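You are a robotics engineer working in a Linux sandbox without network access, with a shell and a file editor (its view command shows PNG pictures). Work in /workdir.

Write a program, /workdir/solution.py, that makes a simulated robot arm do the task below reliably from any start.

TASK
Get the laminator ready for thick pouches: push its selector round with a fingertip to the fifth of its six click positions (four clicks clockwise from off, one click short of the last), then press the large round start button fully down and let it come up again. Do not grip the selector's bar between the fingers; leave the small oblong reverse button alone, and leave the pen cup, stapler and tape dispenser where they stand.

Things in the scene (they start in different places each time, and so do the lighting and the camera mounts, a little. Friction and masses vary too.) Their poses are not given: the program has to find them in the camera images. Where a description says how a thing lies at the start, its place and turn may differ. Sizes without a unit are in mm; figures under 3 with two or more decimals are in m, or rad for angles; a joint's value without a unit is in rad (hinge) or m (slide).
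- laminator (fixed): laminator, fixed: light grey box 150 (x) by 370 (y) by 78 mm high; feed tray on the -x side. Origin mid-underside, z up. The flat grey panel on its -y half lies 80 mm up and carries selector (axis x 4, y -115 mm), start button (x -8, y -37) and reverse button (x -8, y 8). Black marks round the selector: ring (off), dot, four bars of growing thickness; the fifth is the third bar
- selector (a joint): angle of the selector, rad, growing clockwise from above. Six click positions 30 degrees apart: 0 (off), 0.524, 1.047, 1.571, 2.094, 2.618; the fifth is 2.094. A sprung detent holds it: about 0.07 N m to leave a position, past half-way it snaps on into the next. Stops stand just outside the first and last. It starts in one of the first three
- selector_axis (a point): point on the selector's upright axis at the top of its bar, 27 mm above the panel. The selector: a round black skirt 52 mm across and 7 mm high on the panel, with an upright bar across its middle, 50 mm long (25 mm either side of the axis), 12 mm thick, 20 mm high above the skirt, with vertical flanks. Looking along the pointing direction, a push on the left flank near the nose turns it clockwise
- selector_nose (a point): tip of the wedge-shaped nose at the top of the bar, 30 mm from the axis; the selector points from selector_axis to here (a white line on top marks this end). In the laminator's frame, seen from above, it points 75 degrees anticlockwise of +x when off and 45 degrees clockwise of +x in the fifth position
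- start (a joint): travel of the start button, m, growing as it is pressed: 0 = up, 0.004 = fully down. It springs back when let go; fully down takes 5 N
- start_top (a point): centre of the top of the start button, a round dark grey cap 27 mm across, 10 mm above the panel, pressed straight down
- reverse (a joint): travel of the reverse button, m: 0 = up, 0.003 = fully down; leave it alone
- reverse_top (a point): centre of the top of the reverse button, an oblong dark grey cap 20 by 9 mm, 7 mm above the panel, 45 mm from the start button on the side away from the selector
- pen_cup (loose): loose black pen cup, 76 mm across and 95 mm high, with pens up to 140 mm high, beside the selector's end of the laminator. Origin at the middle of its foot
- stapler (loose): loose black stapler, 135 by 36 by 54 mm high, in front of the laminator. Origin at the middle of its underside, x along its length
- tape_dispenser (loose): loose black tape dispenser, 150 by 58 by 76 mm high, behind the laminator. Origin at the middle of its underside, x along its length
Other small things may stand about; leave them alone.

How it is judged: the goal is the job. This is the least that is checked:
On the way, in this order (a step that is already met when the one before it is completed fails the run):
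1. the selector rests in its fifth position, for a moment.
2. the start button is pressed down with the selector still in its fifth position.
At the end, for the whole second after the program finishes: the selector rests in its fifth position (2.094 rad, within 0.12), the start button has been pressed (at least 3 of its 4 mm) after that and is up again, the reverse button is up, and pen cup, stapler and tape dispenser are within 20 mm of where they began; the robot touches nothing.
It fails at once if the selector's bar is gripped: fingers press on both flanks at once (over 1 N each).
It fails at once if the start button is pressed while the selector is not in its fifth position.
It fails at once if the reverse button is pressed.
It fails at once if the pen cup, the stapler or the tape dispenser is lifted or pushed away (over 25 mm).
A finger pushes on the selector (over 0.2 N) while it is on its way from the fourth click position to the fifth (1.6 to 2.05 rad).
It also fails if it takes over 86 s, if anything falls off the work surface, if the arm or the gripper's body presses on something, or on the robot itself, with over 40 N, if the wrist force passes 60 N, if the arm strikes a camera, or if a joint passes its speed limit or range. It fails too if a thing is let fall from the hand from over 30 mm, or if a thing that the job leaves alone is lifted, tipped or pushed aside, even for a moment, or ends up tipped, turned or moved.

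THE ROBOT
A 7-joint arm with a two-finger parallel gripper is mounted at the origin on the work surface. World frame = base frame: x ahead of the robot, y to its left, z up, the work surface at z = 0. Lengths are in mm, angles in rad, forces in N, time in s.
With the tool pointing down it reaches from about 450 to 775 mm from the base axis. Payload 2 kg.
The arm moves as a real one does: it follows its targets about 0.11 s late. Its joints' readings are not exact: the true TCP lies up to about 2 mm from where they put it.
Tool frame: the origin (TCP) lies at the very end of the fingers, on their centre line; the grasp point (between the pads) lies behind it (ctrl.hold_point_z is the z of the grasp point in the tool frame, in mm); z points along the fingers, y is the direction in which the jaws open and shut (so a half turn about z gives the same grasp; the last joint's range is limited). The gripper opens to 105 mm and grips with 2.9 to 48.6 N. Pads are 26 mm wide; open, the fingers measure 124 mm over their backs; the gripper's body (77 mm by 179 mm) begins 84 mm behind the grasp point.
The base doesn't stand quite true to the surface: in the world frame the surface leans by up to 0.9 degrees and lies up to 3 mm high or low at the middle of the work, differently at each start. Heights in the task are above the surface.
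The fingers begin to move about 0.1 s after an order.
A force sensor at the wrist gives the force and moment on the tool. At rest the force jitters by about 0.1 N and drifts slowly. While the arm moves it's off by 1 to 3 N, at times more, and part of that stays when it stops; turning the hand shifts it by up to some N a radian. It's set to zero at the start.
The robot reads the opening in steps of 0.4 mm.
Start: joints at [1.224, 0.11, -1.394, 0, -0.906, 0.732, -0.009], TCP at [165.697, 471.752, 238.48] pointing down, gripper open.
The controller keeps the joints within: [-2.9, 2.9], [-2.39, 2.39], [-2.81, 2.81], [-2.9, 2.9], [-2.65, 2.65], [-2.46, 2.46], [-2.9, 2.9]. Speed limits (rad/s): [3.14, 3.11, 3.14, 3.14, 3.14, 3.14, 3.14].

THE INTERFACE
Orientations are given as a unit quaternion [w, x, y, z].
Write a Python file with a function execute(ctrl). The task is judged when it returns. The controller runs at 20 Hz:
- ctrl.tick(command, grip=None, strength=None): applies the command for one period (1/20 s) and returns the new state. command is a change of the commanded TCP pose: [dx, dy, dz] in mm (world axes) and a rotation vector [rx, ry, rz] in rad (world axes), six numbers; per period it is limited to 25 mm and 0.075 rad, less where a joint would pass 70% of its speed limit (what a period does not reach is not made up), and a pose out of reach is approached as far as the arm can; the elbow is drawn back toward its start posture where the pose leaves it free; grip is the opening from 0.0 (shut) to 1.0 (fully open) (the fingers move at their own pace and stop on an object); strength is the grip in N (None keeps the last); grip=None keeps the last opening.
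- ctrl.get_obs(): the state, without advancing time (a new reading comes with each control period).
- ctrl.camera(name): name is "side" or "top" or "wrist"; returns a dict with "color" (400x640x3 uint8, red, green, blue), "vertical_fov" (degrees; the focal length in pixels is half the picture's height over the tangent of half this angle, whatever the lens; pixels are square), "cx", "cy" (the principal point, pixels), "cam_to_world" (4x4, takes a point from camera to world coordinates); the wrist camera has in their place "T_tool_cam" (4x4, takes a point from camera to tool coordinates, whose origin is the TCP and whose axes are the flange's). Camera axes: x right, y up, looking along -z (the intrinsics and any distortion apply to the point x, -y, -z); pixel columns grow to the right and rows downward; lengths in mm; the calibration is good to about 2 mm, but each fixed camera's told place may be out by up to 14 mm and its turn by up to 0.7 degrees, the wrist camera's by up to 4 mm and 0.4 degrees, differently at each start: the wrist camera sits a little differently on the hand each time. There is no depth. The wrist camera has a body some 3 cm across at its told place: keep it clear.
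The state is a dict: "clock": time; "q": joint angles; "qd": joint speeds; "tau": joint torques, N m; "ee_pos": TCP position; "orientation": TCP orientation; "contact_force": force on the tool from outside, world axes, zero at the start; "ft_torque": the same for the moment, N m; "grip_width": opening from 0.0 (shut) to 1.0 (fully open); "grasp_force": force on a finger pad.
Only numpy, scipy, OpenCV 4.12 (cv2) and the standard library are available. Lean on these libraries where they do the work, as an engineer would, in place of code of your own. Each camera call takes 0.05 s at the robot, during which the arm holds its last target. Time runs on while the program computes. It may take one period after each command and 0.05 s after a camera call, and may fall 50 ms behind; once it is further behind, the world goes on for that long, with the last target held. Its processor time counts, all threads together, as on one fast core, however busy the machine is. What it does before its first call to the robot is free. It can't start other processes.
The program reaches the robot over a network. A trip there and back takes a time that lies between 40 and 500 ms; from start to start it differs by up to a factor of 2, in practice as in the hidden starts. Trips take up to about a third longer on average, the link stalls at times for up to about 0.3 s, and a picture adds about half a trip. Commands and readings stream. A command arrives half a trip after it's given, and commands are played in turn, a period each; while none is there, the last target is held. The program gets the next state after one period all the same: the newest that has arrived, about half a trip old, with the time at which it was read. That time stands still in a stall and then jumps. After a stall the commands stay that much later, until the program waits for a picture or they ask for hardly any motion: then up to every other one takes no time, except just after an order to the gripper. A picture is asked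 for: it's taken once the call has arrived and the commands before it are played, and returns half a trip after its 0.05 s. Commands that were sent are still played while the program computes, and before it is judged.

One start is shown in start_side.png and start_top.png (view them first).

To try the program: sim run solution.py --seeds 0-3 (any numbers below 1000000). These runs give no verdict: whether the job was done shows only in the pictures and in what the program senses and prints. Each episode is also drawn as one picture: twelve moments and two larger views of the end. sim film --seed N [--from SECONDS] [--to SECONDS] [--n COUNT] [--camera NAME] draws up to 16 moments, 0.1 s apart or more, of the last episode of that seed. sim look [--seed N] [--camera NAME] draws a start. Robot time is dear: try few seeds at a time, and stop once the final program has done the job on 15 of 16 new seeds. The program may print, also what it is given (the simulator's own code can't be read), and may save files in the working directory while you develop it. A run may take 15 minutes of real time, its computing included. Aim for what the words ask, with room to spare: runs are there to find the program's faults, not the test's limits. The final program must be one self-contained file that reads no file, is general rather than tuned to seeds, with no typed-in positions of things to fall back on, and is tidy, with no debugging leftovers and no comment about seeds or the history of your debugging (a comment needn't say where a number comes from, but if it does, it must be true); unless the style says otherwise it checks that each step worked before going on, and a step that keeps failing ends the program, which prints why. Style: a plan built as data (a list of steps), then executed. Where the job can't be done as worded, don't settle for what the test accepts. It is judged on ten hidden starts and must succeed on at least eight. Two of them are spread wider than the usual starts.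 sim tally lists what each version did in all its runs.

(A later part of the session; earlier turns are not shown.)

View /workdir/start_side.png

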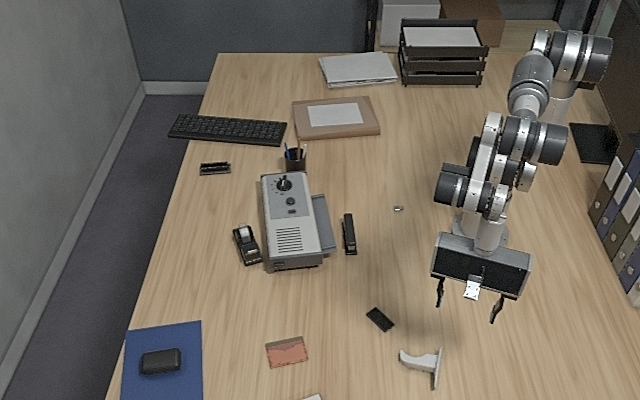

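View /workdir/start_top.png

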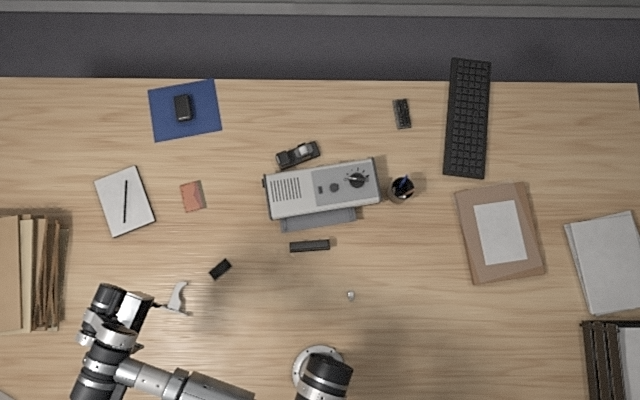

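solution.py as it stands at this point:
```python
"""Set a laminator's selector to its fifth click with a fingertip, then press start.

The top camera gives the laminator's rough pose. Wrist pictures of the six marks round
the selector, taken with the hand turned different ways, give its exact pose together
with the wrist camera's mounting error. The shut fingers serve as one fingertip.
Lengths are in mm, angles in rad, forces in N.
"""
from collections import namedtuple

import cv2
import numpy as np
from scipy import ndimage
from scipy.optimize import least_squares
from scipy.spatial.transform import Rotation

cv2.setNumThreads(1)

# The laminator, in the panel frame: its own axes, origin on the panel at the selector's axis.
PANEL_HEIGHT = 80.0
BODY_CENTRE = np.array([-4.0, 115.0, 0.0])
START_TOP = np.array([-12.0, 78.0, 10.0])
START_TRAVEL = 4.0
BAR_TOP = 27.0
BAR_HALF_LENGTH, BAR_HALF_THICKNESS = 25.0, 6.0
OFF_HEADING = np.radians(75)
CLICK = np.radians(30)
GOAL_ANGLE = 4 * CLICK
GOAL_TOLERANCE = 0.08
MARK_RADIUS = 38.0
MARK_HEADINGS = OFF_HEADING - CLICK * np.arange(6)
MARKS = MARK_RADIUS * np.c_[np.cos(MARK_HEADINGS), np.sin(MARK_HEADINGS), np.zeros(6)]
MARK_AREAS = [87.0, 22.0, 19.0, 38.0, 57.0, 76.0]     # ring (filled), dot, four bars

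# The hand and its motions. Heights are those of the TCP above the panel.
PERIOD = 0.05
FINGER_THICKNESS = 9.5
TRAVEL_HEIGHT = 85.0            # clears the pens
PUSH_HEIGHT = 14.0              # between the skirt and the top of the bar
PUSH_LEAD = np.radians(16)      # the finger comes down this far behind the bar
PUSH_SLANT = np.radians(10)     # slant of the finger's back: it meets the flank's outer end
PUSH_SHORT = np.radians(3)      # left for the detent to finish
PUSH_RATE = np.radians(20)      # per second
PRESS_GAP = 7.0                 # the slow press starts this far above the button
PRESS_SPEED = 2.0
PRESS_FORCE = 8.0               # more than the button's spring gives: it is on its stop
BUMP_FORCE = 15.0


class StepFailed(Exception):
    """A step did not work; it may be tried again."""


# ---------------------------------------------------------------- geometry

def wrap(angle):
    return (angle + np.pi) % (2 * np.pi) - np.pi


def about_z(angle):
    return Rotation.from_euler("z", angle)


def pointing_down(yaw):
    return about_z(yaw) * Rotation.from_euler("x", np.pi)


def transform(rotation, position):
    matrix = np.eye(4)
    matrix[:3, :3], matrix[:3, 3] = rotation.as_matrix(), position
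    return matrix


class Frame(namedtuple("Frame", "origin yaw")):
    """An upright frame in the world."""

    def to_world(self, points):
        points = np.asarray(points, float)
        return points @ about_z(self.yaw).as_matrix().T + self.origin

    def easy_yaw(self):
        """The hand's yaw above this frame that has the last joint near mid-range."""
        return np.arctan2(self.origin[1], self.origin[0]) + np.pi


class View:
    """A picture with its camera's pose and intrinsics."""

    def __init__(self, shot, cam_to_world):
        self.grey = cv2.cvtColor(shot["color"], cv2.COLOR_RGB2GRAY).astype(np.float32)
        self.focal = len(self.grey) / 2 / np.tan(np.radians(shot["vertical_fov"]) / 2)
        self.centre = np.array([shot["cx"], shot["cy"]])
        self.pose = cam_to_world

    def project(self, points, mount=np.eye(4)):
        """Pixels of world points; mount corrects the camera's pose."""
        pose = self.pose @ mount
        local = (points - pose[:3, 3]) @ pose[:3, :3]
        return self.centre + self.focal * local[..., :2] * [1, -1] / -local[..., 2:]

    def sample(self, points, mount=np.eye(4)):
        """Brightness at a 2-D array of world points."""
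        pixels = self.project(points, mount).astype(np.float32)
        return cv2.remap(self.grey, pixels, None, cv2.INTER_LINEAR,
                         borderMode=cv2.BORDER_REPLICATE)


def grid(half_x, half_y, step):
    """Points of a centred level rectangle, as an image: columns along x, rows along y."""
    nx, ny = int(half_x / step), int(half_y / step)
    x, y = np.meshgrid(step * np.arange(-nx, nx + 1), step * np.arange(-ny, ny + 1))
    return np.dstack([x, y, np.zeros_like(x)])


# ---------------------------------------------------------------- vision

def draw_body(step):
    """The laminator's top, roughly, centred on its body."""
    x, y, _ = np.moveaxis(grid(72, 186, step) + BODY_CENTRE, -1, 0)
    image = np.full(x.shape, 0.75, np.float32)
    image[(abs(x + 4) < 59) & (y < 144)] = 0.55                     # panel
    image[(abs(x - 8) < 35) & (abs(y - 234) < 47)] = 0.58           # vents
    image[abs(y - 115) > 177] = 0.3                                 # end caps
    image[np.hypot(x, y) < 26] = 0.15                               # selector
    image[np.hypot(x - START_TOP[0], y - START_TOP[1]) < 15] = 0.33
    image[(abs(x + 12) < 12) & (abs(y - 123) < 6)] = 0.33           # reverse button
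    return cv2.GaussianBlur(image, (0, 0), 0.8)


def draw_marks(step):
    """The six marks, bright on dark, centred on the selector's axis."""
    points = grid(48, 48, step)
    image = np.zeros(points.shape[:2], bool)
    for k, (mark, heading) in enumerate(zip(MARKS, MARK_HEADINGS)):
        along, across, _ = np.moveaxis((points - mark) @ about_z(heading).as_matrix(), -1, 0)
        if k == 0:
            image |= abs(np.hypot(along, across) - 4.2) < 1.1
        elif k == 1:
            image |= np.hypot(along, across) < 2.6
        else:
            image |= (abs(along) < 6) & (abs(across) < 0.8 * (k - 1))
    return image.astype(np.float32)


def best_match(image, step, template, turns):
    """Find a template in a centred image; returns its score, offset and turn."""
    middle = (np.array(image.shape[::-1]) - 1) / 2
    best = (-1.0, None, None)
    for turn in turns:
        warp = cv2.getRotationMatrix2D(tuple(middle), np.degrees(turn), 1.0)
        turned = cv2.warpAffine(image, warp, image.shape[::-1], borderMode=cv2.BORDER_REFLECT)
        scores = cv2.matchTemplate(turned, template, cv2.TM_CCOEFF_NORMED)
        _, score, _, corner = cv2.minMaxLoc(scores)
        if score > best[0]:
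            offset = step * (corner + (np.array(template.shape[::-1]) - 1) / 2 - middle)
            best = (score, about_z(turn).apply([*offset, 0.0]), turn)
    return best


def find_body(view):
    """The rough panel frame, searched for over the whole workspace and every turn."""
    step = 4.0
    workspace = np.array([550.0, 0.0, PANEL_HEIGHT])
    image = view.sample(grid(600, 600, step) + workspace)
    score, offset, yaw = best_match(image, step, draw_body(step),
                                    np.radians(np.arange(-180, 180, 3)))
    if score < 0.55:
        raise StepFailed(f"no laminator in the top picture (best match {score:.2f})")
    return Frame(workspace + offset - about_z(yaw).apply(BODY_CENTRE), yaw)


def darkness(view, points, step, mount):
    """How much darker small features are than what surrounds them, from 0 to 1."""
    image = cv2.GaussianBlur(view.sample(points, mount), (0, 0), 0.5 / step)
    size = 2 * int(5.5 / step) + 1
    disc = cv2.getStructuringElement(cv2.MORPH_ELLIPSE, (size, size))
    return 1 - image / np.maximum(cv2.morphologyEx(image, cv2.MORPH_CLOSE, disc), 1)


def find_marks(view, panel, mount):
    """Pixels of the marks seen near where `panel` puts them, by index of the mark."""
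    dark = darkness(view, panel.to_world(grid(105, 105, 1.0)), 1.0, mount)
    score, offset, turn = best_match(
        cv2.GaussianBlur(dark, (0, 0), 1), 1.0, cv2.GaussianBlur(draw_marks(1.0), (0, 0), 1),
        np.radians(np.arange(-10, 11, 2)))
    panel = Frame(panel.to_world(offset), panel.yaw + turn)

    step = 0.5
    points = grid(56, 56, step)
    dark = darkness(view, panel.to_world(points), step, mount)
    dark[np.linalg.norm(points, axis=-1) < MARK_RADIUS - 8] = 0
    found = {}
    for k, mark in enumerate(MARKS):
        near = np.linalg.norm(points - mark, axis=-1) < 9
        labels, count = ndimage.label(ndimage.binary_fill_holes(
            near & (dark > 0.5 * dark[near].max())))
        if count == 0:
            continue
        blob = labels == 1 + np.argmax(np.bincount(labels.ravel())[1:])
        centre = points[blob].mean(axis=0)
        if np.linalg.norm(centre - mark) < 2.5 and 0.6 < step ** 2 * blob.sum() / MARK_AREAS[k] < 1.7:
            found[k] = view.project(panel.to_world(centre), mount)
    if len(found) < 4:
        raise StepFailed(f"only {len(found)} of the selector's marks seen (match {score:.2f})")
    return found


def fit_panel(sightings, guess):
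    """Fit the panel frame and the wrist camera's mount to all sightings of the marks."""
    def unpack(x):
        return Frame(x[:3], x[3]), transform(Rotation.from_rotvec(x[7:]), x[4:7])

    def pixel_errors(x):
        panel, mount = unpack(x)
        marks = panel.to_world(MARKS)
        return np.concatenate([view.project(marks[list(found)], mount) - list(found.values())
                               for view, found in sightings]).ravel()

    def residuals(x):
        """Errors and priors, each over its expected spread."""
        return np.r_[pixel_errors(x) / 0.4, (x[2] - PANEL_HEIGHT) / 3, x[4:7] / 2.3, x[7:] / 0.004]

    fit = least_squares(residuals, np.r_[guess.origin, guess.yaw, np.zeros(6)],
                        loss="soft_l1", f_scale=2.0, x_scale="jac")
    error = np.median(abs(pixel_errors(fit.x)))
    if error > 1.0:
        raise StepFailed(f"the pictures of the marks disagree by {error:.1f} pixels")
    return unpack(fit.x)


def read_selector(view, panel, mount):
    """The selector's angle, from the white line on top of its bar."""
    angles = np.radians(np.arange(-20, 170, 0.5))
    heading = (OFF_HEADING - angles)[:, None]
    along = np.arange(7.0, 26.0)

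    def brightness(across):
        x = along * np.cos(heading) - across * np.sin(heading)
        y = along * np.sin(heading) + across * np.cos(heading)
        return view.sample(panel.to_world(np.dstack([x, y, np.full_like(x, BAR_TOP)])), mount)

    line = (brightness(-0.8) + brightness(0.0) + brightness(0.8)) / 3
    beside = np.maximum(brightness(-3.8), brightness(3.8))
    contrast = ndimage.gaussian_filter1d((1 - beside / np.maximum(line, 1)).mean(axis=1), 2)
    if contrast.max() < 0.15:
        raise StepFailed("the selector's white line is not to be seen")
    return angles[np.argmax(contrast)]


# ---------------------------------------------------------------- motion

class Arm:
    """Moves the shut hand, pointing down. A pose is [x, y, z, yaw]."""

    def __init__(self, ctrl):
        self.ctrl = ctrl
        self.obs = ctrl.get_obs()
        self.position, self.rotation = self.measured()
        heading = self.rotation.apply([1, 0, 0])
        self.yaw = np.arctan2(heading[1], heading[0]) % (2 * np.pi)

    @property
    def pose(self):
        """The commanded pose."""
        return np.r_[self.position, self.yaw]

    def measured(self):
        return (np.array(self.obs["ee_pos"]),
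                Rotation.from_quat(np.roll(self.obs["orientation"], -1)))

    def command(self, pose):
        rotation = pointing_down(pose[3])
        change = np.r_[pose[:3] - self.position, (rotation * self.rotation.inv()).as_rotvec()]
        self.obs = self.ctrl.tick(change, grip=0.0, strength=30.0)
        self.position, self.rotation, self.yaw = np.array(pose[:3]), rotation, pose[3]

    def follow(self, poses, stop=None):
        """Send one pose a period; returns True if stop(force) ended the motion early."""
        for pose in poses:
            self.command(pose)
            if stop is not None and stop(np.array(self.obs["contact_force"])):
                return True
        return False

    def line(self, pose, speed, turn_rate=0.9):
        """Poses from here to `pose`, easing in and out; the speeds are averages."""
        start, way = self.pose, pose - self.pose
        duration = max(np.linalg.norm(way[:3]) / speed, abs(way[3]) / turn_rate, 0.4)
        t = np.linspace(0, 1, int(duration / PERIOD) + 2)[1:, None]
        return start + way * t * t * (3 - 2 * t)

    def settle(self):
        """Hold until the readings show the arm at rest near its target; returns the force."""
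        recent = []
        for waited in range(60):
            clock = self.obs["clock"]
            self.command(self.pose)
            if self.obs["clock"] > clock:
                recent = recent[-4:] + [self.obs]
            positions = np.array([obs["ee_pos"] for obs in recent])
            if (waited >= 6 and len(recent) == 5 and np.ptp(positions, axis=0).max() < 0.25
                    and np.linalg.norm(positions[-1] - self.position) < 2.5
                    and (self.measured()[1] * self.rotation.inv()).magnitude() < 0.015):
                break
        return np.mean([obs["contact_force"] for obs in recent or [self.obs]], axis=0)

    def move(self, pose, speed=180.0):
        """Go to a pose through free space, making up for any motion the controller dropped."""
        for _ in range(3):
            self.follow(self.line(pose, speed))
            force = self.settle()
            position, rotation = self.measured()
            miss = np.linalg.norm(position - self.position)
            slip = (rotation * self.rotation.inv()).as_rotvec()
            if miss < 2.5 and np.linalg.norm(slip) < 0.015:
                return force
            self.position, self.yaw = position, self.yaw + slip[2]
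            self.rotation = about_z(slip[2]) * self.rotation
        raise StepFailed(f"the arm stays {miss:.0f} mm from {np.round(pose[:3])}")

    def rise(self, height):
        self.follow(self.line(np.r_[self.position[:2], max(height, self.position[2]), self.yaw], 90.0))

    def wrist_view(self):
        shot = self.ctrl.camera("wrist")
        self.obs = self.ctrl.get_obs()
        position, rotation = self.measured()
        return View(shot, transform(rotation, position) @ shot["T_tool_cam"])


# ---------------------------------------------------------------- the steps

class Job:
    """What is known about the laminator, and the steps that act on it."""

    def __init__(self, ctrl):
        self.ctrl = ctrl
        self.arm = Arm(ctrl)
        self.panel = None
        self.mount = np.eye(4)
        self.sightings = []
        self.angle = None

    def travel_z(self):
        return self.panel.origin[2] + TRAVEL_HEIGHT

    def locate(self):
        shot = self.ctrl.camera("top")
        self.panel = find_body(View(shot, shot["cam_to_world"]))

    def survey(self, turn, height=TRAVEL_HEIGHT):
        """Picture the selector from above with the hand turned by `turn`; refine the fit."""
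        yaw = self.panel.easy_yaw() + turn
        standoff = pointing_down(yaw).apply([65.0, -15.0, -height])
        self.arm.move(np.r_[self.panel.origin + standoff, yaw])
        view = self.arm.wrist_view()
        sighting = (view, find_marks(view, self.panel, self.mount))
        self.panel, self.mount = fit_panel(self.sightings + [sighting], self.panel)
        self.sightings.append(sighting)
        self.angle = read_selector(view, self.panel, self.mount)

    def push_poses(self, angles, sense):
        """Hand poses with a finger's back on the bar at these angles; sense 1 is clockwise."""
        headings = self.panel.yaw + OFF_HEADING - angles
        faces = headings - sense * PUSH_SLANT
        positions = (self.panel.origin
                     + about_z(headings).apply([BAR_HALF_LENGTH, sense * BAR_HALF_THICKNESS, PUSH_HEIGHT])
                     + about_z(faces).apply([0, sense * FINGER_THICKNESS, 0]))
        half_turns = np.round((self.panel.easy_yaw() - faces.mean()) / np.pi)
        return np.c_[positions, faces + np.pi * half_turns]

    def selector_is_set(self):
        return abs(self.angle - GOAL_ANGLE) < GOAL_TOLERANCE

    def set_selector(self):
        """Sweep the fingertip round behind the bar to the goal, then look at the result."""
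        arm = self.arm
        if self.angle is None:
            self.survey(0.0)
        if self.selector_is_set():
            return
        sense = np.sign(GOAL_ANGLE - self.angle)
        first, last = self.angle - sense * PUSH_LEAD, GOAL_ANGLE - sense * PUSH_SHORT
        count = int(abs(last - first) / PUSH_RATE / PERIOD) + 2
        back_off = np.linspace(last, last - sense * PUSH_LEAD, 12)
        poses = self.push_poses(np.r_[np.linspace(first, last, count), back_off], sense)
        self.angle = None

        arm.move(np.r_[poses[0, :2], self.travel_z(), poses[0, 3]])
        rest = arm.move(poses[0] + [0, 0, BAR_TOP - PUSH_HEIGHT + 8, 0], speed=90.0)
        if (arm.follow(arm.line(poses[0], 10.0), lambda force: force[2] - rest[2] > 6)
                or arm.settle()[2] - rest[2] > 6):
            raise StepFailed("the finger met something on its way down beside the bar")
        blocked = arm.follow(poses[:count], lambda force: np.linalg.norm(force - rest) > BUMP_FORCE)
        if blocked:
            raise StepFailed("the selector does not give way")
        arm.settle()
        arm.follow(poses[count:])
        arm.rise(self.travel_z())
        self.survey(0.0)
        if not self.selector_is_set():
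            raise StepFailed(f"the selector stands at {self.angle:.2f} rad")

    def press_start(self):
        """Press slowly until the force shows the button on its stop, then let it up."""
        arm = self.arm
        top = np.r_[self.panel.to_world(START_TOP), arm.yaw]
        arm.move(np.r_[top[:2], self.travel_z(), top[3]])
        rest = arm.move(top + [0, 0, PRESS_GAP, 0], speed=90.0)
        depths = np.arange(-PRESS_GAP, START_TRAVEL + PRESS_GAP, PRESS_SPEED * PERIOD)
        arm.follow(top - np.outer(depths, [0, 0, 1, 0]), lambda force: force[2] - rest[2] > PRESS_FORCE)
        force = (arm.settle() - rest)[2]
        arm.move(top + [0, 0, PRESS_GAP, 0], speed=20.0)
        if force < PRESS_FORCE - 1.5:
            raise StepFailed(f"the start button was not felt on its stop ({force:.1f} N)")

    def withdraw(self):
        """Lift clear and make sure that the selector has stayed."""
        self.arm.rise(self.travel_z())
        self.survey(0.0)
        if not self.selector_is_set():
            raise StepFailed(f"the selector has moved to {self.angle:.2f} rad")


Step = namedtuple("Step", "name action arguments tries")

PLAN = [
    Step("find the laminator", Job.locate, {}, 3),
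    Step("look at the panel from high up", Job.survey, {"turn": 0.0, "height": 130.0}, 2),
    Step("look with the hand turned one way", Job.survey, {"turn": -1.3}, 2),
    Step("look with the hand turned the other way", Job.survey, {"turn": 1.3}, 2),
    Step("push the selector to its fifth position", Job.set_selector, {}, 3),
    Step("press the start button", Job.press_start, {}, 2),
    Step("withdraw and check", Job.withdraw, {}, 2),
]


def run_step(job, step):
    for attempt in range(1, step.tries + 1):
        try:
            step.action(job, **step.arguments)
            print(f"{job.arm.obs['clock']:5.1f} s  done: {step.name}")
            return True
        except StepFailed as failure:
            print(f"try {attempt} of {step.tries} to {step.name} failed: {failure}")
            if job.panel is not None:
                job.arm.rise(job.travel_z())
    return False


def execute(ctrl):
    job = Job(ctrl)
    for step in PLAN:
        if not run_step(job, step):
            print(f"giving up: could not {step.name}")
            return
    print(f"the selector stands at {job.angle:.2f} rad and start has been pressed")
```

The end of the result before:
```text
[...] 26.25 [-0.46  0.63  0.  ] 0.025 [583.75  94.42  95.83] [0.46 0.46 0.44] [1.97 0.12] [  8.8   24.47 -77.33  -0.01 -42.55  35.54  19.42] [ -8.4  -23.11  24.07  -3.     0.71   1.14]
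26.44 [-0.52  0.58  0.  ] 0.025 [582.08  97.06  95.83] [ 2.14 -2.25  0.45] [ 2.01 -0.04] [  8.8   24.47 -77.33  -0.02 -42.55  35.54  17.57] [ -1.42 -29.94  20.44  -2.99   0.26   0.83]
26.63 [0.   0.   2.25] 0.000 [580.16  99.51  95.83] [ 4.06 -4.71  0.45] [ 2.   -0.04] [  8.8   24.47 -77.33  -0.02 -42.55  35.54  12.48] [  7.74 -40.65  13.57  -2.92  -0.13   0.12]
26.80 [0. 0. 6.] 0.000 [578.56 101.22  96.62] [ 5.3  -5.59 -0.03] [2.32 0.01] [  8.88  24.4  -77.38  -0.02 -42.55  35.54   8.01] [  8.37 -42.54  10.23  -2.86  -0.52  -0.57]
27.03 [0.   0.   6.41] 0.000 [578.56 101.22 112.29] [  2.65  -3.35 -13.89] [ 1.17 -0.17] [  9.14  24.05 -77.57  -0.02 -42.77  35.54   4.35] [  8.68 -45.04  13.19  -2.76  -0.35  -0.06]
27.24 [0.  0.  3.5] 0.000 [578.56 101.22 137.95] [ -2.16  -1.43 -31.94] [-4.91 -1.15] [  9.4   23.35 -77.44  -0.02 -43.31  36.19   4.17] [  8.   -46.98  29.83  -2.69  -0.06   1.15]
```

```bash
cd /workdir; python3 - <<'E'
s=open('solution.py').read()
def rep(a,b):
    global s
    assert a in s,a
    s=s.replace(a,b)
rep("PUSH_HEIGHT = 14.0              # between","PUSH_HEIGHT = 16.5              # between")
rep("PUSH_SHORT = np.radians(3)      # left for the detent to finish\n","")
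rep("GOAL_ANGLE - sense * PUSH_SHORT","GOAL_ANGLE")
rep('''        """Poses from here to `pose`, easing in and out; the speeds are averages."""
        start, way = self.pose, pose - self.pose
        duration = max(np.linalg.norm(way[:3]) / speed, abs(way[3]) / turn_rate, 0.4)
        t = np.linspace(0, 1, int(duration / PERIOD) + 2)[1:, None]
        return start + way * t * t * (3 - 2 * t)
''','''        """Poses from here to `pose`, curving round the base; the speeds are averages."""
        way = pose - self.pose
        duration = max(np.linalg.norm(way[:3]) / speed, abs(way[3]) / turn_rate, 0.4)
        t = np.linspace(0, 1, int(duration / PERIOD) + 2)[1:, None]
        start, end = (np.r_[np.hypot(p[0], p[1]), np.arctan2(p[1], p[0]), p[2:]]
                      for p in (self.pose, pose))
        radius, bearing, z, yaw = (start + (end - start) * t * t * (3 - 2 * t)).T
        return np.c_[radius * np.cos(bearing), radius * np.sin(bearing), z, yaw]
''')
rep("def line(","def path(");s=s.replace(".line(",".path(")
rep('''            self.position, self.yaw = position, self.yaw + slip[2]
            self.rotation = about_z(slip[2]) * self.rotation
''','''            self.position, self.rotation, self.yaw = position, rotation, self.yaw + slip[2]
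''')
open('solution.py','w').write(s)
E
cat > sm.py <<'E'
import pickle,sys,glob,os,numpy as np
from solution import *
np.set_printoptions(precision=1,suppress=True,linewidth=200)
fs=sorted(glob.glob('d/r*.pkl'),key=os.path.getmtime)[-int(sys.argv[1]):];ims=[]
for f in fs:
    log,shots,J=pickle.load(open(f,'rb'))
    P=Frame(J[-1][1],J[-1][2]);Ri=about_z(-P.yaw)
    tag=np.array([t[:4] for t,a,o in log]);p=Ri.apply(np.array([o['ee_pos'] for t,a,o in log])-P.origin)
    F=np.array([o['contact_force'] for t,a,o in log]);g=np.array([o['grasp_force'] for t,a,o in log]);q=np.array([o['q'] for t,a,o in log])
    ang=75-np.degrees(np.arctan2(p[:,1],p[:,0]))+30
    m=(tag=='push')&(p[:,2]<26);c=m&(g>.25)
    on=np.flatnonzero(c[1:]&~c[:-1])+1;off=np.flatnonzero(~c[1:]&c[:-1])
    ang=ang-30+np.degrees(np.arctan2(15.36,26.65))
    s=f'{f[3:-4]} r {np.hypot(*P.origin[:2]):.0f} yaw {np.degrees(P.yaw):.0f} q7 {abs(q[:,6]).max():.2f} on {ang[on]} off {ang[off]} end {ang[m].max():.0f} zc {p[c,2].min():.1f}-{p[c,2].max():.1f} Fz {F[m,2].max()-F[m,2][0]:.1f}'
    m=np.flatnonzero((tag=='pres')&(p[:,2]<19))
    if len(m):
        fz=F[m,2]-np.median(F[m[:20],2]);k=np.argmax(fz);i=np.flatnonzero(fz[:k]<1.0)[-1]
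        s+=f' | btn touch {p[m[i],2]:.1f} bottom {p[m,2].min():.1f} F {fz.max():.1f} xy {p[m[k],:2]-START_TOP[:2]}'
    v=View(shots[0][1],shots[0][1]['cam_to_world']);sc=best_match(v.sample(grid(600,600,4.)+[550,0,80]),4.,draw_body(4.),np.radians(np.arange(-180,180,3)))[0]
    print(s,'top %.2f'%sc,(J[0][1]-P.origin)[:2],'%.1f'%np.degrees(J[0][2]-P.yaw))
    ims.append(shots[-1][1]['color'][20:260,170:490,::-1])
while len(ims)%4: ims.append(ims[0]*0)
cv2.imwrite('m.png',np.vstack([np.hstack(ims[i:i+4]) for i in range(0,len(ims),4)]))
E
cat solution.py hook.py > dev.py; sim run dev.py --seeds 2-5; python3 sm.py 4
```

View /workdir/m.png

```text
seed 2: ran (44.59 s, 0.53 s of it while the program computed)
  peaks (forces smoothed over 0.04 s; joint_speed as a share of its limit): {'wrist_N': 17.08, 'joint_speed': 0.49}
  printed:
      0.0 s  done: find the laminator
           [542.4  -3.8  80. ] 6.0 [0. 0. 0.] None 
      5.0 s  done: look at the panel from high up
           [524.9  -8.9  81.3] 6.8 [-0.   0.2 -0.7] 61.0 [0, 1, 2, 3, 4, 5]
      8.2 s  done: look with the hand turned one way
           [528.   -7.3  81. ] 6.8 [-1.2  2.7  0.1] 61.5 [0, 1, 2, 3, 4, 5]
     12.6 s  done: look with the hand turned the other way
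           [528.1  -7.5  80.8] 6.8 [-1.6  3.6  0.3] 61.5 [0, 1, 2, 3, 4, 5]
     27.8 s  done: push the selector to its fifth position
           [528.1  -7.4  80.8] 6.7 [-1.2  3.5  0.3] 120.5 [0, 1, 2, 3, 4, 5]
     39.9 s  done: press the start button
           [528.1  -7.4  80.8] 6.7 [-1.2  3.5  0.3] 120.5 [0, 1, 2, 3, 4, 5]
     43.0 s  done: withdraw and check
           [528.1  -7.4  80.8] 6.6 [-1.1  3.4  0.3] 121.0 [0, 1, 2, 3, 4, 5]
    the selector stands at 2.11 rad and start has been pressed
    log 260325
seed 3: ran (45.31 s, 0.49 s of it while the program computed)
  peaks (forces smoothed over 0.04 s; joint_speed as a share of its limit): {'wrist_N': 10.07, 'joint_speed': 0.47}
  printed:
      0.0 s  done: find the laminator
           [ 615.4 -175.4   80. ] -9.0 [0. 0. 0.] None 
      5.6 s  done: look at the panel from high up
           [ 613.5 -162.1   81.9] -7.9 [-0.   0.3 -1.1] 29.5 [0, 1, 2, 3, 4, 5]
      8.3 s  done: look with the hand turned one way
           [ 613.6 -162.3   82. ] -7.9 [ 0.2  0.4 -1.1] 29.0 [0, 1, 2, 3, 4, 5]
     12.7 s  done: look with the hand turned the other way
           [ 613.8 -162.5   82.1] -7.9 [-0.8  0.5 -1.1] 29.5 [0, 1, 2, 3, 4, 5]
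     28.2 s  done: push the selector to its fifth position
           [ 613.8 -162.4   82. ] -8.0 [-0.6  0.4 -1.1] 121.5 [0, 1, 2, 3, 4, 5]
     41.1 s  done: press the start button
           [ 613.8 -162.4   82. ] -8.0 [-0.6  0.4 -1.1] 121.5 [0, 1, 2, 3, 4, 5]
     43.8 s  done: withdraw and check
           [ 613.8 -162.4   82. ] -8.1 [-0.6  0.4 -1.1] 121.5 [0, 1, 2, 3, 4, 5]
    the selector stands at 2.12 rad and start has been pressed
    log 253708
seed 4: ran (45.47 s, 0.52 s of it while the program computed)
  peaks (forces smoothed over 0.04 s; joint_speed as a share of its limit): {'wrist_N': 12.73, 'joint_speed': 0.47}
  printed:
      0.0 s  done: find the laminator
           [559.5 -48.3  80. ] -18.0 [0. 0. 0.] None 
      5.5 s  done: look at the panel from high up
           [575.2 -48.8  82. ] -16.2 [-0.   0.3 -1.1] 60.5 [0, 1, 3, 4, 5]
      8.6 s  done: look with the hand turned one way
           [574.9 -49.1  81.8] -16.2 [ 0.3 -0.  -1.1] 60.0 [0, 1, 3, 4, 5]
     13.4 s  done: look with the hand turned the other way
           [575.1 -49.2  81.9] -16.3 [-0.8  0.2 -1.1] 60.5 [0, 1, 3, 4, 5]
     29.0 s  done: push the selector to its fifth position
           [575.1 -49.2  81.8] -16.4 [-0.6  0.3 -1. ] 119.0 [0, 1, 2, 3, 4, 5]
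     40.5 s  done: press the start button
           [575.1 -49.2  81.8] -16.4 [-0.6  0.3 -1. ] 119.0 [0, 1, 2, 3, 4, 5]
     43.9 s  done: withdraw and check
           [575.1 -49.2  81.6] -16.4 [-0.6  0.5 -0.8] 119.0 [0, 1, 2, 3, 4, 5]
    the selector stands at 2.08 rad and start has been pressed
    log 262024
seed 5: ran (45.07 s, 0.46 s of it while the program computed)
  peaks (forces smoothed over 0.04 s; joint_speed as a share of its limit): {'wrist_N': 11.92, 'joint_speed': 0.5}
  printed:
      0.0 s  done: find the laminator
           [504.  104.3  80. ] -18.0 [0. 0. 0.] None 
      4.6 s  done: look at the panel from high up
           [508.1 106.5  81.5] -18.1 [-0.   0.2 -0.8] 32.5 [0, 1, 2, 3, 4, 5]
      7.7 s  done: look with the hand turned one way
           [505.1 107.4  81.3] -18.1 [-1.2 -1.8 -1.3] 33.5 [0, 1, 2, 3, 4, 5]
     12.0 s  done: look with the hand turned the other way
           [505.3 107.4  81.4] -18.2 [-1.8 -1.7 -1.3] 32.5 [0, 1, 2, 3, 4, 5]
     28.6 s  done: push the selector to its fifth position
           [505.3 107.4  81.3] -18.2 [-1.6 -1.7 -1.3] 120.5 [0, 1, 2, 3, 4, 5]
     40.4 s  done: press the start button
           [505.3 107.4  81.3] -18.2 [-1.6 -1.7 -1.3] 120.5 [0, 1, 2, 3, 4, 5]
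     43.6 s  done: withdraw and check
           [505.3 107.5  81.2] -18.3 [-1.5 -1.7 -1.3] 120.5 [0, 1, 2, 3, 4, 5]
    the selector stands at 2.10 rad and start has been pressed
    log 260448
seed 2 drawn, picture: /workdir/pics/film_7_2.png
seed 3 drawn, picture: /workdir/pics/film_7_3.png
seed 4 drawn, picture: /workdir/pics/film_7_4.png
seed 5 drawn, picture: /workdir/pics/film_7_5.png
4 run
253708 r 635 yaw -8 q7 1.41 on [33.8 68.5 93.1] off [ 55.7  83.9 107.6] end 120 zc 13.6-14.3 Fz 1.1 | btn touch 7.3 bottom 3.1 F 9.5 xy [ 0.1 -0. ] top 0.89 [  1.6 -13. ] -0.9
262024 r 577 yaw -16 q7 1.42 on [63.5 91. ] off [ 78.8 105. ] end 120 zc 14.3-15.3 Fz 0.6 | btn touch 11.8 bottom 7.5 F 12.3 xy [-0.1  0.4] top 0.78 [-15.6   0.9] -1.6
260448 r 517 yaw -18 q7 1.44 on [35.4 61.2 93.9] off [ 50.2  75.8 109.1] end 120 zc 13.9-15.1 Fz 0.6 | btn touch 11.1 bottom 6.9 F 11.3 xy [-0.1  0.4] top 0.86 [-1.3 -3.1] 0.3
260325 r 528 yaw 7 q7 1.44 on [66.7 94.6] off [ 82.5 108.5] end 120 zc 16.0-16.2 Fz 0.3 | btn touch 10.0 bottom 5.7 F 17.0 xy [ 0.2 -0.1] top 0.90 [14.3  3.6] -0.6
```

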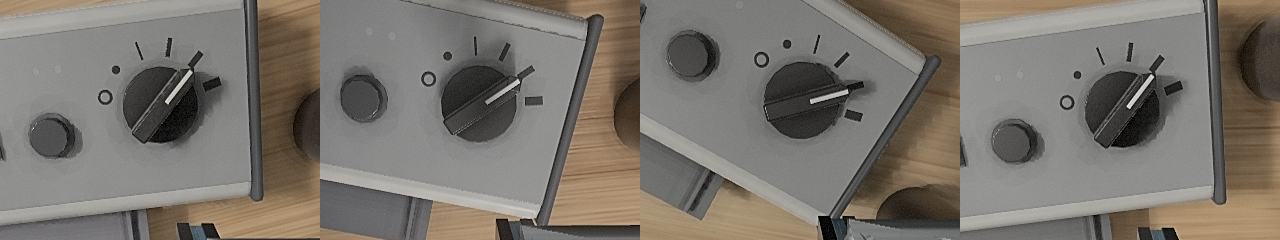

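```bash
cd /workdir; mkdir -p L; for s in $(seq 10 59); do p=$(sim look --seed $s --camera top | awk '{print $2}'); cp $p L/$s.png; done
cat > lk.py <<'E'
import pickle,numpy as np
from solution import *
c=pickle.load(open('d/p1.pkl','rb'))[0];ims=[]
for s in range(10,60):
    c['color']=cv2.imread(f'L/{s}.png')[...,::-1].copy();v=View(c,c['cam_to_world'])
    im=v.sample(grid(600,600,4.)+[550,0,80]);t=draw_body(4.)
    sc,off,yaw=best_match(im,4.,t,np.radians(np.arange(-180,180,3)))
    s2=best_match(im,4.,t,yaw+np.radians(np.arange(21,340,3)))[0]
    P=Frame(off+[550,0,80]-about_z(yaw).apply(BODY_CENTRE),yaw)
    print(s,'%.2f %.2f'%(sc,s2),P.origin[:2].round(),round(np.degrees(yaw)))
    a=c['color'][...,::-1].copy();cv2.circle(a,tuple(v.project(P.origin).astype(int).tolist()),3,(0,0,255),-1);a=a[100:290,190:450].copy();cv2.putText(a,str(s),(2,15),0,.6,(0,0,255),2);ims.append(a)
ims+=[a*0]*6
cv2.imwrite('m.png',np.vstack([np.hstack(ims[i:i+7]) for i in range(0,56,7)]))
E
python3 lk.py
```

View /workdir/m.png

```text
10 0.85 0.60 [ 690. -151.] 0
11 0.81 0.63 [408. -14.] -30
12 0.90 0.61 [637. 169.] 9
13 0.88 0.66 [662. 151.] -3
14 0.84 0.62 [ 628. -190.] -15
15 0.85 0.59 [674.  -9.] -3
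16 0.87 0.59 [472. -44.] -15
17 0.91 0.58 [ 564. -115.] -9
18 0.91 0.61 [545.  89.] -36
19 0.88 0.61 [415. 136.] -12
20 0.86 0.60 [543. -22.] -18
21 0.88 0.59 [547.  15.] -42
22 0.89 0.60 [ 445. -225.] -9
23 0.87 0.60 [610.  -2.] -3
24 0.90 0.61 [509. -21.] -3
25 0.82 0.67 [ 524. -113.] 3
26 0.86 0.60 [688. -39.] 30
27 0.84 0.60 [ 635. -204.] -27
28 0.84 0.61 [494. -27.] -24
29 0.90 0.65 [420. -48.] -21
30 0.89 0.59 [ 546. -141.] 15
31 0.84 0.62 [591. -82.] 9
32 0.89 0.59 [ 595. -128.] -21
33 0.77 0.67 [442.  83.] -9
34 0.87 0.62 [471.  96.] 15
35 0.82 0.63 [462. -77.] 6
36 0.89 0.60 [ 517. -153.] -21
37 0.89 0.61 [625. -24.] 27
38 0.88 0.62 [590. -82.] -9
39 0.84 0.60 [466. -74.] -21
40 0.86 0.69 [505.   1.] -15
41 0.82 0.62 [658.  87.] 3
42 0.87 0.64 [608. 118.] 36
43 0.89 0.60 [ 516. -139.] -9
44 0.88 0.60 [ 605. -193.] 9
45 0.86 0.64 [478.   1.] -3
46 0.87 0.60 [ 654. -142.] 3
47 0.90 0.59 [442.  47.] -33
48 0.89 0.59 [626.   5.] 6
49 0.90 0.59 [ 480. -147.] -27
50 0.88 0.62 [581.  95.] 3
51 0.86 0.64 [ 567. -131.] -39
52 0.89 0.59 [617. -30.] -12
53 0.89 0.59 [643. 117.] 24
54 0.90 0.66 [ 571. -131.] -30
55 0.88 0.65 [551. -50.] -45
56 0.87 0.66 [ 597. -161.] -6
57 0.88 0.64 [642.  47.] 6
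58 0.85 0.62 [417. 136.] -27
59 0.83 0.62 [494. 159.] 18
```

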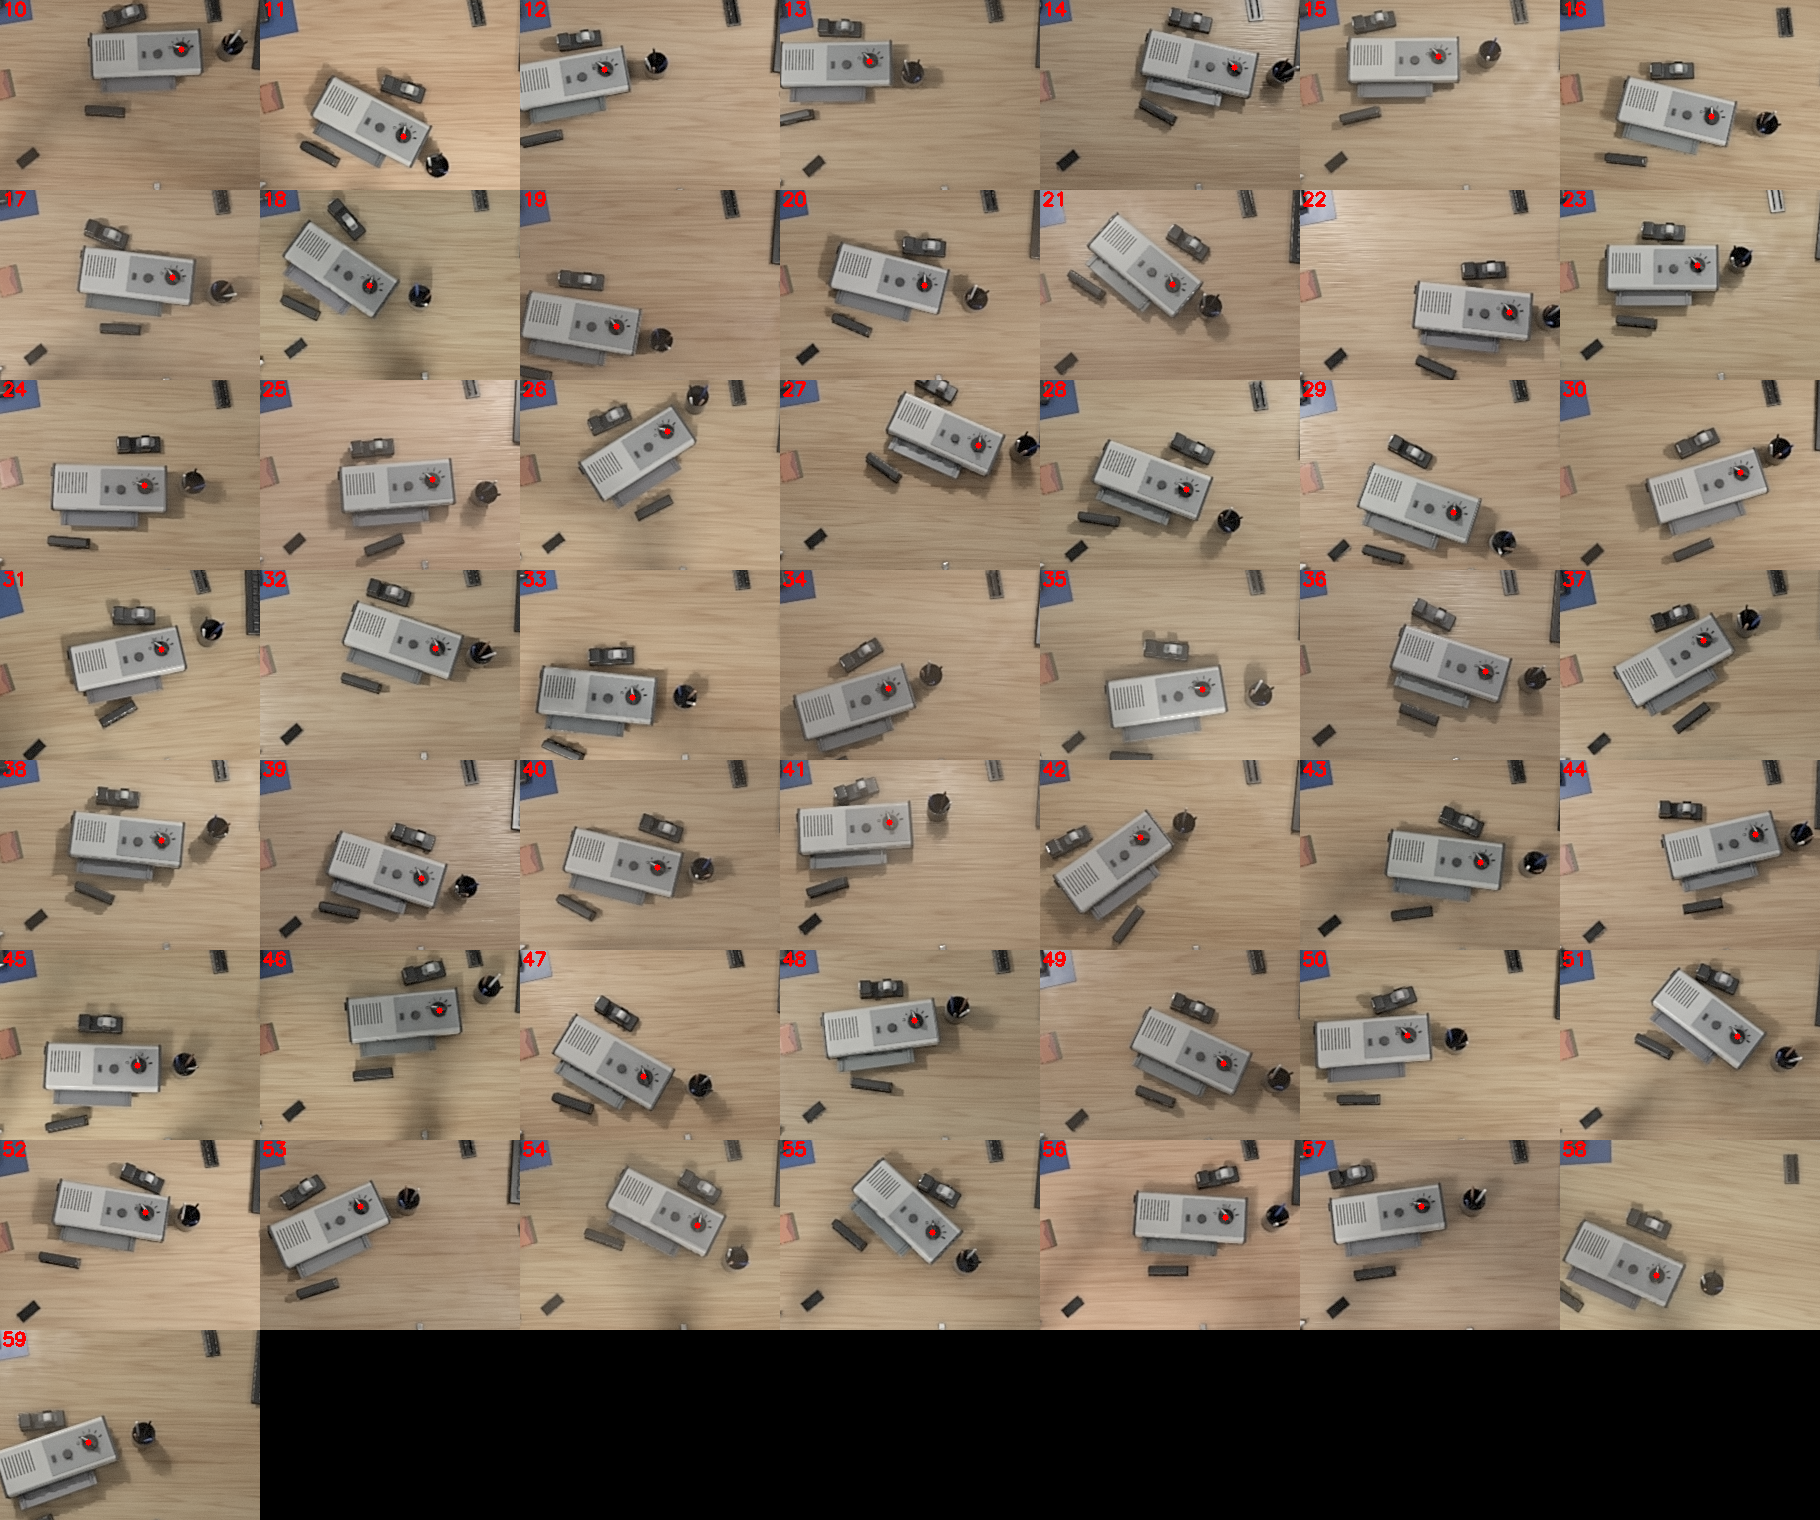

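```bash
cd /workdir; cat > lk2.py <<'E'
import pickle,numpy as np
from solution import *
c=pickle.load(open('d/p1.pkl','rb'))[0]
def db(step,hx,hy):
    t=draw_body(step); return t if hx==0 else np.pad(t,((hy,hy),(hx,hx)),constant_values=0.3)
for k,hx,hy in[(1.5,0,0),(1.5,3,2)]:
  r=[]
  for s in range(10,60):
    c['color']=cv2.imread(f'L/{s}.png')[...,::-1].copy();v=View(c,c['cam_to_world'])
    v.grey=v.grey-k*np.ptp(c['color'],axis=2).astype('f4')
    im=v.sample(grid(600,600,4.)+[550,0,80]);t=db(4.,hx,hy)
    sc,off,yaw=best_match(im,4.,t,np.radians(np.arange(-180,180,3)))
    s2=best_match(im,4.,t,yaw+np.radians(np.arange(21,340,3)))[0];r.append((sc,s2,sc-s2))
  print(k,hx,np.min(r,0),np.median(r,0),np.max(r,0))
E
python3 lk2.py
python3 - <<'E'
s=open('solution.py').read()
def rep(a,b):
    global s
    assert a in s,a
    s=s.replace(a,b)
rep('''    def survey(self, turn, height=TRAVEL_HEIGHT):
        """Picture the selector from above with the hand turned by `turn`; refine the fit."""
        yaw = self.panel.easy_yaw() + turn
        standoff = pointing_down(yaw).apply([65.0, -15.0, -height])
        self.arm.move(np.r_[self.panel.origin + standoff, yaw])
        view = self.arm.wrist_view()
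        sighting = (view, find_marks(view, self.panel, self.mount))
        self.panel, self.mount = fit_panel(self.sightings + [sighting], self.panel)
        self.sightings.append(sighting)
        self.angle = read_selector(view, self.panel, self.mount)
''','''    def survey(self, turn=0.0, height=TRAVEL_HEIGHT):
        """Picture the selector with the hand turned by `turn`; refine the fit, read the angle.

        If glare or shadow spoils the picture, the hand shifts sideways for another.
        """
        yaw = self.panel.easy_yaw() + turn
        for aside in (-15.0, -65.0, 35.0):
            standoff = pointing_down(yaw).apply([55.0, aside, -height])
            self.arm.move(np.r_[self.panel.origin + standoff, yaw])
            view = self.arm.wrist_view()
            try:
                sighting = (view, find_marks(view, self.panel, self.mount))
                self.panel, self.mount = fit_panel(self.sightings + [sighting], self.panel)
                self.sightings.append(sighting)
                self.angle = read_selector(view, self.panel, self.mount)
                return
            except StepFailed as failure:
                print(f"picture of no use: {failure}")
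        raise StepFailed("the selector cannot be made out from any viewpoint")
''')
s=s.replace("self.survey(0.0)","self.survey()").replace('{"turn": 0.0, "height"','{"height"')
rep("GOAL_TOLERANCE = 0.08","GOAL_TOLERANCE = 0.09")
open('solution.py','w').write(s)
E
cat solution.py hook.py > dev.py; sim run dev.py --seeds 10,11,35,41 | grep -v done: ; python3 sm.py 4
```

View /workdir/m.png

```text
1.5 0 [0.72339749 0.54851651 0.12825698] [0.82119602 0.57736781 0.23613021] [0.87753576 0.65730631 0.306373  ]
1.5 3 [0.81943649 0.52483839 0.14814371] [0.87109286 0.56658867 0.31577355] [0.90433723 0.67129278 0.36451566]
seed 10: ran (47.49 s, 0.51 s of it while the program computed)
  peaks (forces smoothed over 0.04 s; joint_speed as a share of its limit): {'wrist_N': 9.79, 'joint_speed': 0.46}
  printed:
           [ 683.  -168.3   80. ] 3.0 [0. 0. 0.] None 
           [ 691.3 -164.9   79.9] 4.8 [ 0. -0.  0.] 1.5 [0, 1, 2, 3, 4, 5]
           [ 693.  -168.3   79.5] 4.8 [2.2 1.8 0.8] 2.0 [0, 1, 2, 3, 4, 5]
           [ 693.  -168.6   79.8] 4.7 [1.1 2.7 0.8] 0.5 [0, 1, 2, 3, 4, 5]
           [ 693.  -168.5   79.9] 4.7 [1.3 3.  0.9] 120.0 [0, 1, 2, 3, 4, 5]
           [ 693.  -168.5   79.9] 4.7 [1.3 3.  0.9] 120.0 [0, 1, 2, 3, 4, 5]
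           [ 693.  -168.5   79.8] 4.7 [1.4 3.  0.9] 120.0 [0, 1, 2, 3, 4, 5]
    the selector stands at 2.09 rad and start has been pressed
    log 303114
seed 11: ran (43.35 s, 0.53 s of it while the program computed)
  peaks (forces smoothed over 0.04 s; joint_speed as a share of its limit): {'wrist_N': 13.43, 'joint_speed': 0.48}
  printed:
           [407.1 -24.9  80. ] -27.0 [0. 0. 0.] None 
           [420.8 -22.   79.1] -27.6 [ 0.  -0.1  0.5] 59.0 [0, 1, 2, 3, 4, 5]
           [424.5 -19.9  79.1] -27.7 [-1.7  2.7  1.3] 59.0 [0, 1, 3, 4, 5]
           [424.7 -20.   79.1] -27.8 [-2.5  3.1  1.4] 60.5 [0, 1, 2, 3, 4, 5]
           [424.7 -20.   79. ] -27.8 [-2.2  3.   1.3] 118.0 [0, 1, 2, 3, 4, 5]
           [424.7 -20.   79. ] -27.8 [-2.2  3.   1.3] 118.0 [0, 1, 2, 3, 4, 5]
           [424.7 -20.   79. ] -27.8 [-2.2  3.   1.4] 118.5 [0, 1, 2, 3, 4, 5]
    the selector stands at 2.07 rad and start has been pressed
    log 243760
seed 35: ran (45.38 s, 0.77 s of it while the program computed)
  peaks (forces smoothed over 0.04 s; joint_speed as a share of its limit): {'wrist_N': 12.86, 'joint_speed': 0.47}
  printed:
           [475.1 -91.3  80. ] 6.0 [0. 0. 0.] None 
           [477.5 -88.7  80.1] 7.9 [-0.  0. -0.] 1.0 [0, 1, 2, 3, 4, 5]
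           [480.1 -88.9  80. ] 8.0 [-0.4  2.1  0.6] 0.0 [0, 1, 2, 3, 4, 5]
           [480.4 -89.1  80.2] 7.8 [-1.9  2.6  0.6] 0.0 [0, 1, 2, 3, 4, 5]
           [480.3 -89.1  80.1] 7.8 [-1.7  2.7  0.6] 120.5 [0, 1, 2, 3, 4, 5]
           [480.3 -89.1  80.1] 7.8 [-1.7  2.7  0.6] 120.5 [0, 1, 2, 3, 4, 5]
           [480.3 -89.1  80.2] 7.7 [-1.7  2.7  0.6] 120.5 [0, 1, 2, 3, 4, 5]
    the selector stands at 2.10 rad and start has been pressed
    log 280075
seed 41: ran (46.23 s, 0.4 s of it while the program computed)
  peaks (forces smoothed over 0.04 s; joint_speed as a share of its limit): {'wrist_N': 11.23, 'joint_speed': 0.46}
  printed:
           [630.1  77.3  80. ] 3.0 [0. 0. 0.] None 
           [646.4  68.8  84.1] 4.6 [-0.   0.6 -2.1] 58.5 [0, 1, 2, 3, 4, 5]
           [645.3  69.3  84.3] 4.6 [-0.5 -0.2 -2.5] 59.0 [0, 1, 2, 3, 4, 5]
           [645.3  69.2  84.6] 4.5 [-0.8  0.  -2.5] 58.5 [0, 1, 2, 3, 4, 5]
           [645.3  69.2  84.8] 4.6 [-0.7 -0.5 -2.7] 118.5 [0, 1, 2, 3, 4, 5]
           [645.3  69.2  84.8] 4.6 [-0.7 -0.5 -2.7] 118.5 [0, 1, 2, 3, 4, 5]
           [645.3  69.3  84.8] 4.5 [-0.6 -0.6 -2.7] 119.0 [0, 1, 2, 3, 4, 5]
    the selector stands at 2.08 rad and start has been pressed
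    log 240418
seed 10 drawn, picture: /workdir/pics/film_11_10.png
seed 11 drawn, picture: /workdir/pics/film_11_11.png
seed 35 drawn, picture: /workdir/pics/film_11_35.png
seed 41 drawn, picture: /workdir/pics/film_11_41.png
4 run
243760 r 425 yaw -28 q7 1.44 on [62.9 94.5] off [ 77.6 112.7] end 119 zc 16.3-16.8 Fz 0.6 | btn touch 8.7 bottom 4.3 F 12.4 xy [0.1 0.2] top 0.83 [-17.6  -4.9] 0.8
280075 r 489 yaw 8 q7 1.70 on [ 3.8 33.5 69.5 94.2] off [ 18.3  51.5  84.3 108. ] end 120 zc 14.0-14.5 Fz 2.8 | btn touch 11.4 bottom 7.2 F 12.7 xy [0.1 0. ] top 0.78 [-5.2 -2.3] -1.7
240418 r 649 yaw 5 q7 1.39 on [64.8 90. ] off [ 80.1 104.8] end 120 zc 13.3-13.5 Fz 0.4 | btn touch 6.5 bottom 2.3 F 10.8 xy [0.2 0.2] top 0.81 [-15.3   8. ] -1.5
303114 r 713 yaw 5 q7 1.70 on [ 4.8 34.  71.4 94.1] off [ 18.8  51.2  87.4 103.6] end 120 zc 13.0-14.2 Fz 1.8 | btn touch 10.6 bottom 6.4 F 9.6 xy [-0.1 -0.1] top 0.86 [-10.    0.3] -1.7
```

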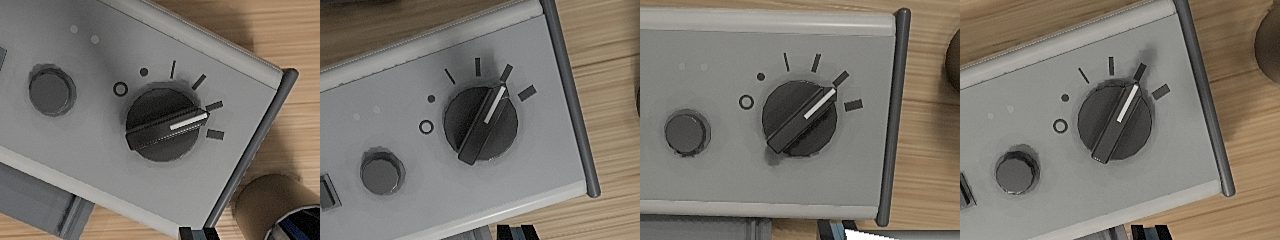

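```bash
cd /workdir; python3 - <<'E'
s=open('solution.py').read()
def rep(a,b):
    global s
    assert a in s,a
    s=s.replace(a,b)
rep('''    """A picture with its camera's pose and intrinsics."""

    def __init__(self, shot, cam_to_world):
        self.grey = cv2.cvtColor(shot["color"], cv2.COLOR_RGB2GRAY).astype(np.float32)
''','''    """A grey picture with its camera's pose; colour_penalty darkens whatever is not grey."""

    def __init__(self, shot, cam_to_world, colour_penalty=0.0):
        colour = shot["color"].astype(np.float32)
        self.grey = cv2.cvtColor(colour, cv2.COLOR_RGB2GRAY) - colour_penalty * np.ptp(colour, axis=2)
''')
rep('View(shot, shot["cam_to_world"])','View(shot, shot["cam_to_world"], colour_penalty=1.5)')
rep('''top, roughly, centred on its body."""''','''top, roughly, centred on its body, with a strip of desk round it."""''')
rep("    return cv2.GaussianBlur(image, (0, 0), 0.8)\n","    return np.pad(cv2.GaussianBlur(image, (0, 0), 0.8), ((2, 2), (3, 3)), constant_values=0.3)\n")
rep("score < 0.55","score < 0.6")
rep("PRESS_GAP = 7.0 ","PRESS_GAP = 8.0 ")
rep('''        arm.follow(top - np.outer(depths, [0, 0, 1, 0]), lambda force: force[2] - rest[2] > PRESS_FORCE)
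        force = (arm.settle() - rest)[2]
        arm.move(top + [0, 0, PRESS_GAP, 0], speed=20.0)
        if force < PRESS_FORCE - 1.5:
            raise StepFailed(f"the start button was not felt on its stop ({force:.1f} N)")
''','''        touch_z = arm.obs["ee_pos"][2]
        for depth in depths:
            arm.command(top - [0, 0, depth, 0])
            force = arm.obs["contact_force"][2] - rest[2]
            if force < TOUCH_FORCE:
                touch_z = arm.obs["ee_pos"][2]
            elif force > PRESS_FORCE:
                break
        force = arm.settle()[2] - rest[2]
        travel = touch_z - arm.obs["ee_pos"][2]
        arm.move(top + [0, 0, PRESS_GAP, 0], speed=20.0)
        print(f"the start button gave {travel:.1f} mm under {force:.1f} N")
        if force < PRESS_FORCE - 1.5 or travel < START_TRAVEL / 2:
            raise StepFailed("the start button was not felt going down to its stop")
''')
rep("PRESS_FORCE = 8.0 ","TOUCH_FORCE = 1.2\nPRESS_FORCE = 8.0 ")
rep('''        blocked = arm.follow(poses[:count], lambda force: np.linalg.norm(force - rest) > BUMP_FORCE)
        if blocked:
''','''        if arm.follow(poses[:count], lambda force: np.linalg.norm(force - rest) > JAM_FORCE):
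''')
rep("BUMP_FORCE = 15.0","BUMP_FORCE = 6.0                # upward, while coming down beside the bar\nJAM_FORCE = 18.0                # in any direction, while pushing the bar")
s=s.replace("rest[2] > 6)","rest[2] > BUMP_FORCE)")
open('solution.py','w').write(s)
open('dev.py','w').write(s.replace("sense * PUSH_LEAD, GOAL_ANGLE\n","sense * PUSH_LEAD, GOAL_ANGLE+(0.5 if sense>0 else 0)\n")+open('hook.py').read())
E
sim run dev.py --seeds 21
```

```text
seed 21: ran (66.58 s, 0.9 s of it while the program computed)
  peaks (forces smoothed over 0.04 s; joint_speed as a share of its limit): {'wrist_N': 11.31, 'joint_speed': 0.49}
  printed:
      0.0 s  done: find the laminator
           [579.2  -3.4  80. ] -42.0 [0. 0. 0.] None 
      5.0 s  done: look at the panel from high up
           [567.9 -19.6  84.1] -40.4 [-0.   0.6 -2.1] 14.5 [0, 1, 2, 3, 4, 5]
      8.1 s  done: look with the hand turned one way
           [566.6 -18.6  83.7] -40.4 [-0.8 -0.4 -2.3] 14.0 [0, 1, 2, 3, 4, 5]
     13.0 s  done: look with the hand turned the other way
           [566.5 -18.8  83.9] -40.5 [-0.8  0.4 -2.1] 14.0 [0, 1, 2, 3, 4, 5]
    picture of no use: only 2 of the selector's marks seen (match 0.50)
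    try 1 of 3 to push the selector to its fifth position failed: the selector stands at 2.62 rad
     48.0 s  done: push the selector to its fifth position
           [566.6 -18.7  83.8] -40.8 [-0.3  0.2 -2.1] 119.0 [0, 1, 2, 3, 4, 5]
    the start button gave 4.2 mm under 10.3 N
     61.8 s  done: press the start button
           [566.6 -18.7  83.8] -40.8 [-0.3  0.2 -2.1] 119.0 [0, 1, 2, 3, 4, 5]
     65.0 s  done: withdraw and check
           [566.6 -18.7  83.7] -40.8 [-0.1  0.2 -2.1] 119.0 [0, 1, 2, 3, 4, 5]
    the selector stands at 2.08 rad and start has been pressed
    log 301977
seed 21 drawn, picture: /workdir/pics/film_12_21.png
1 run
```

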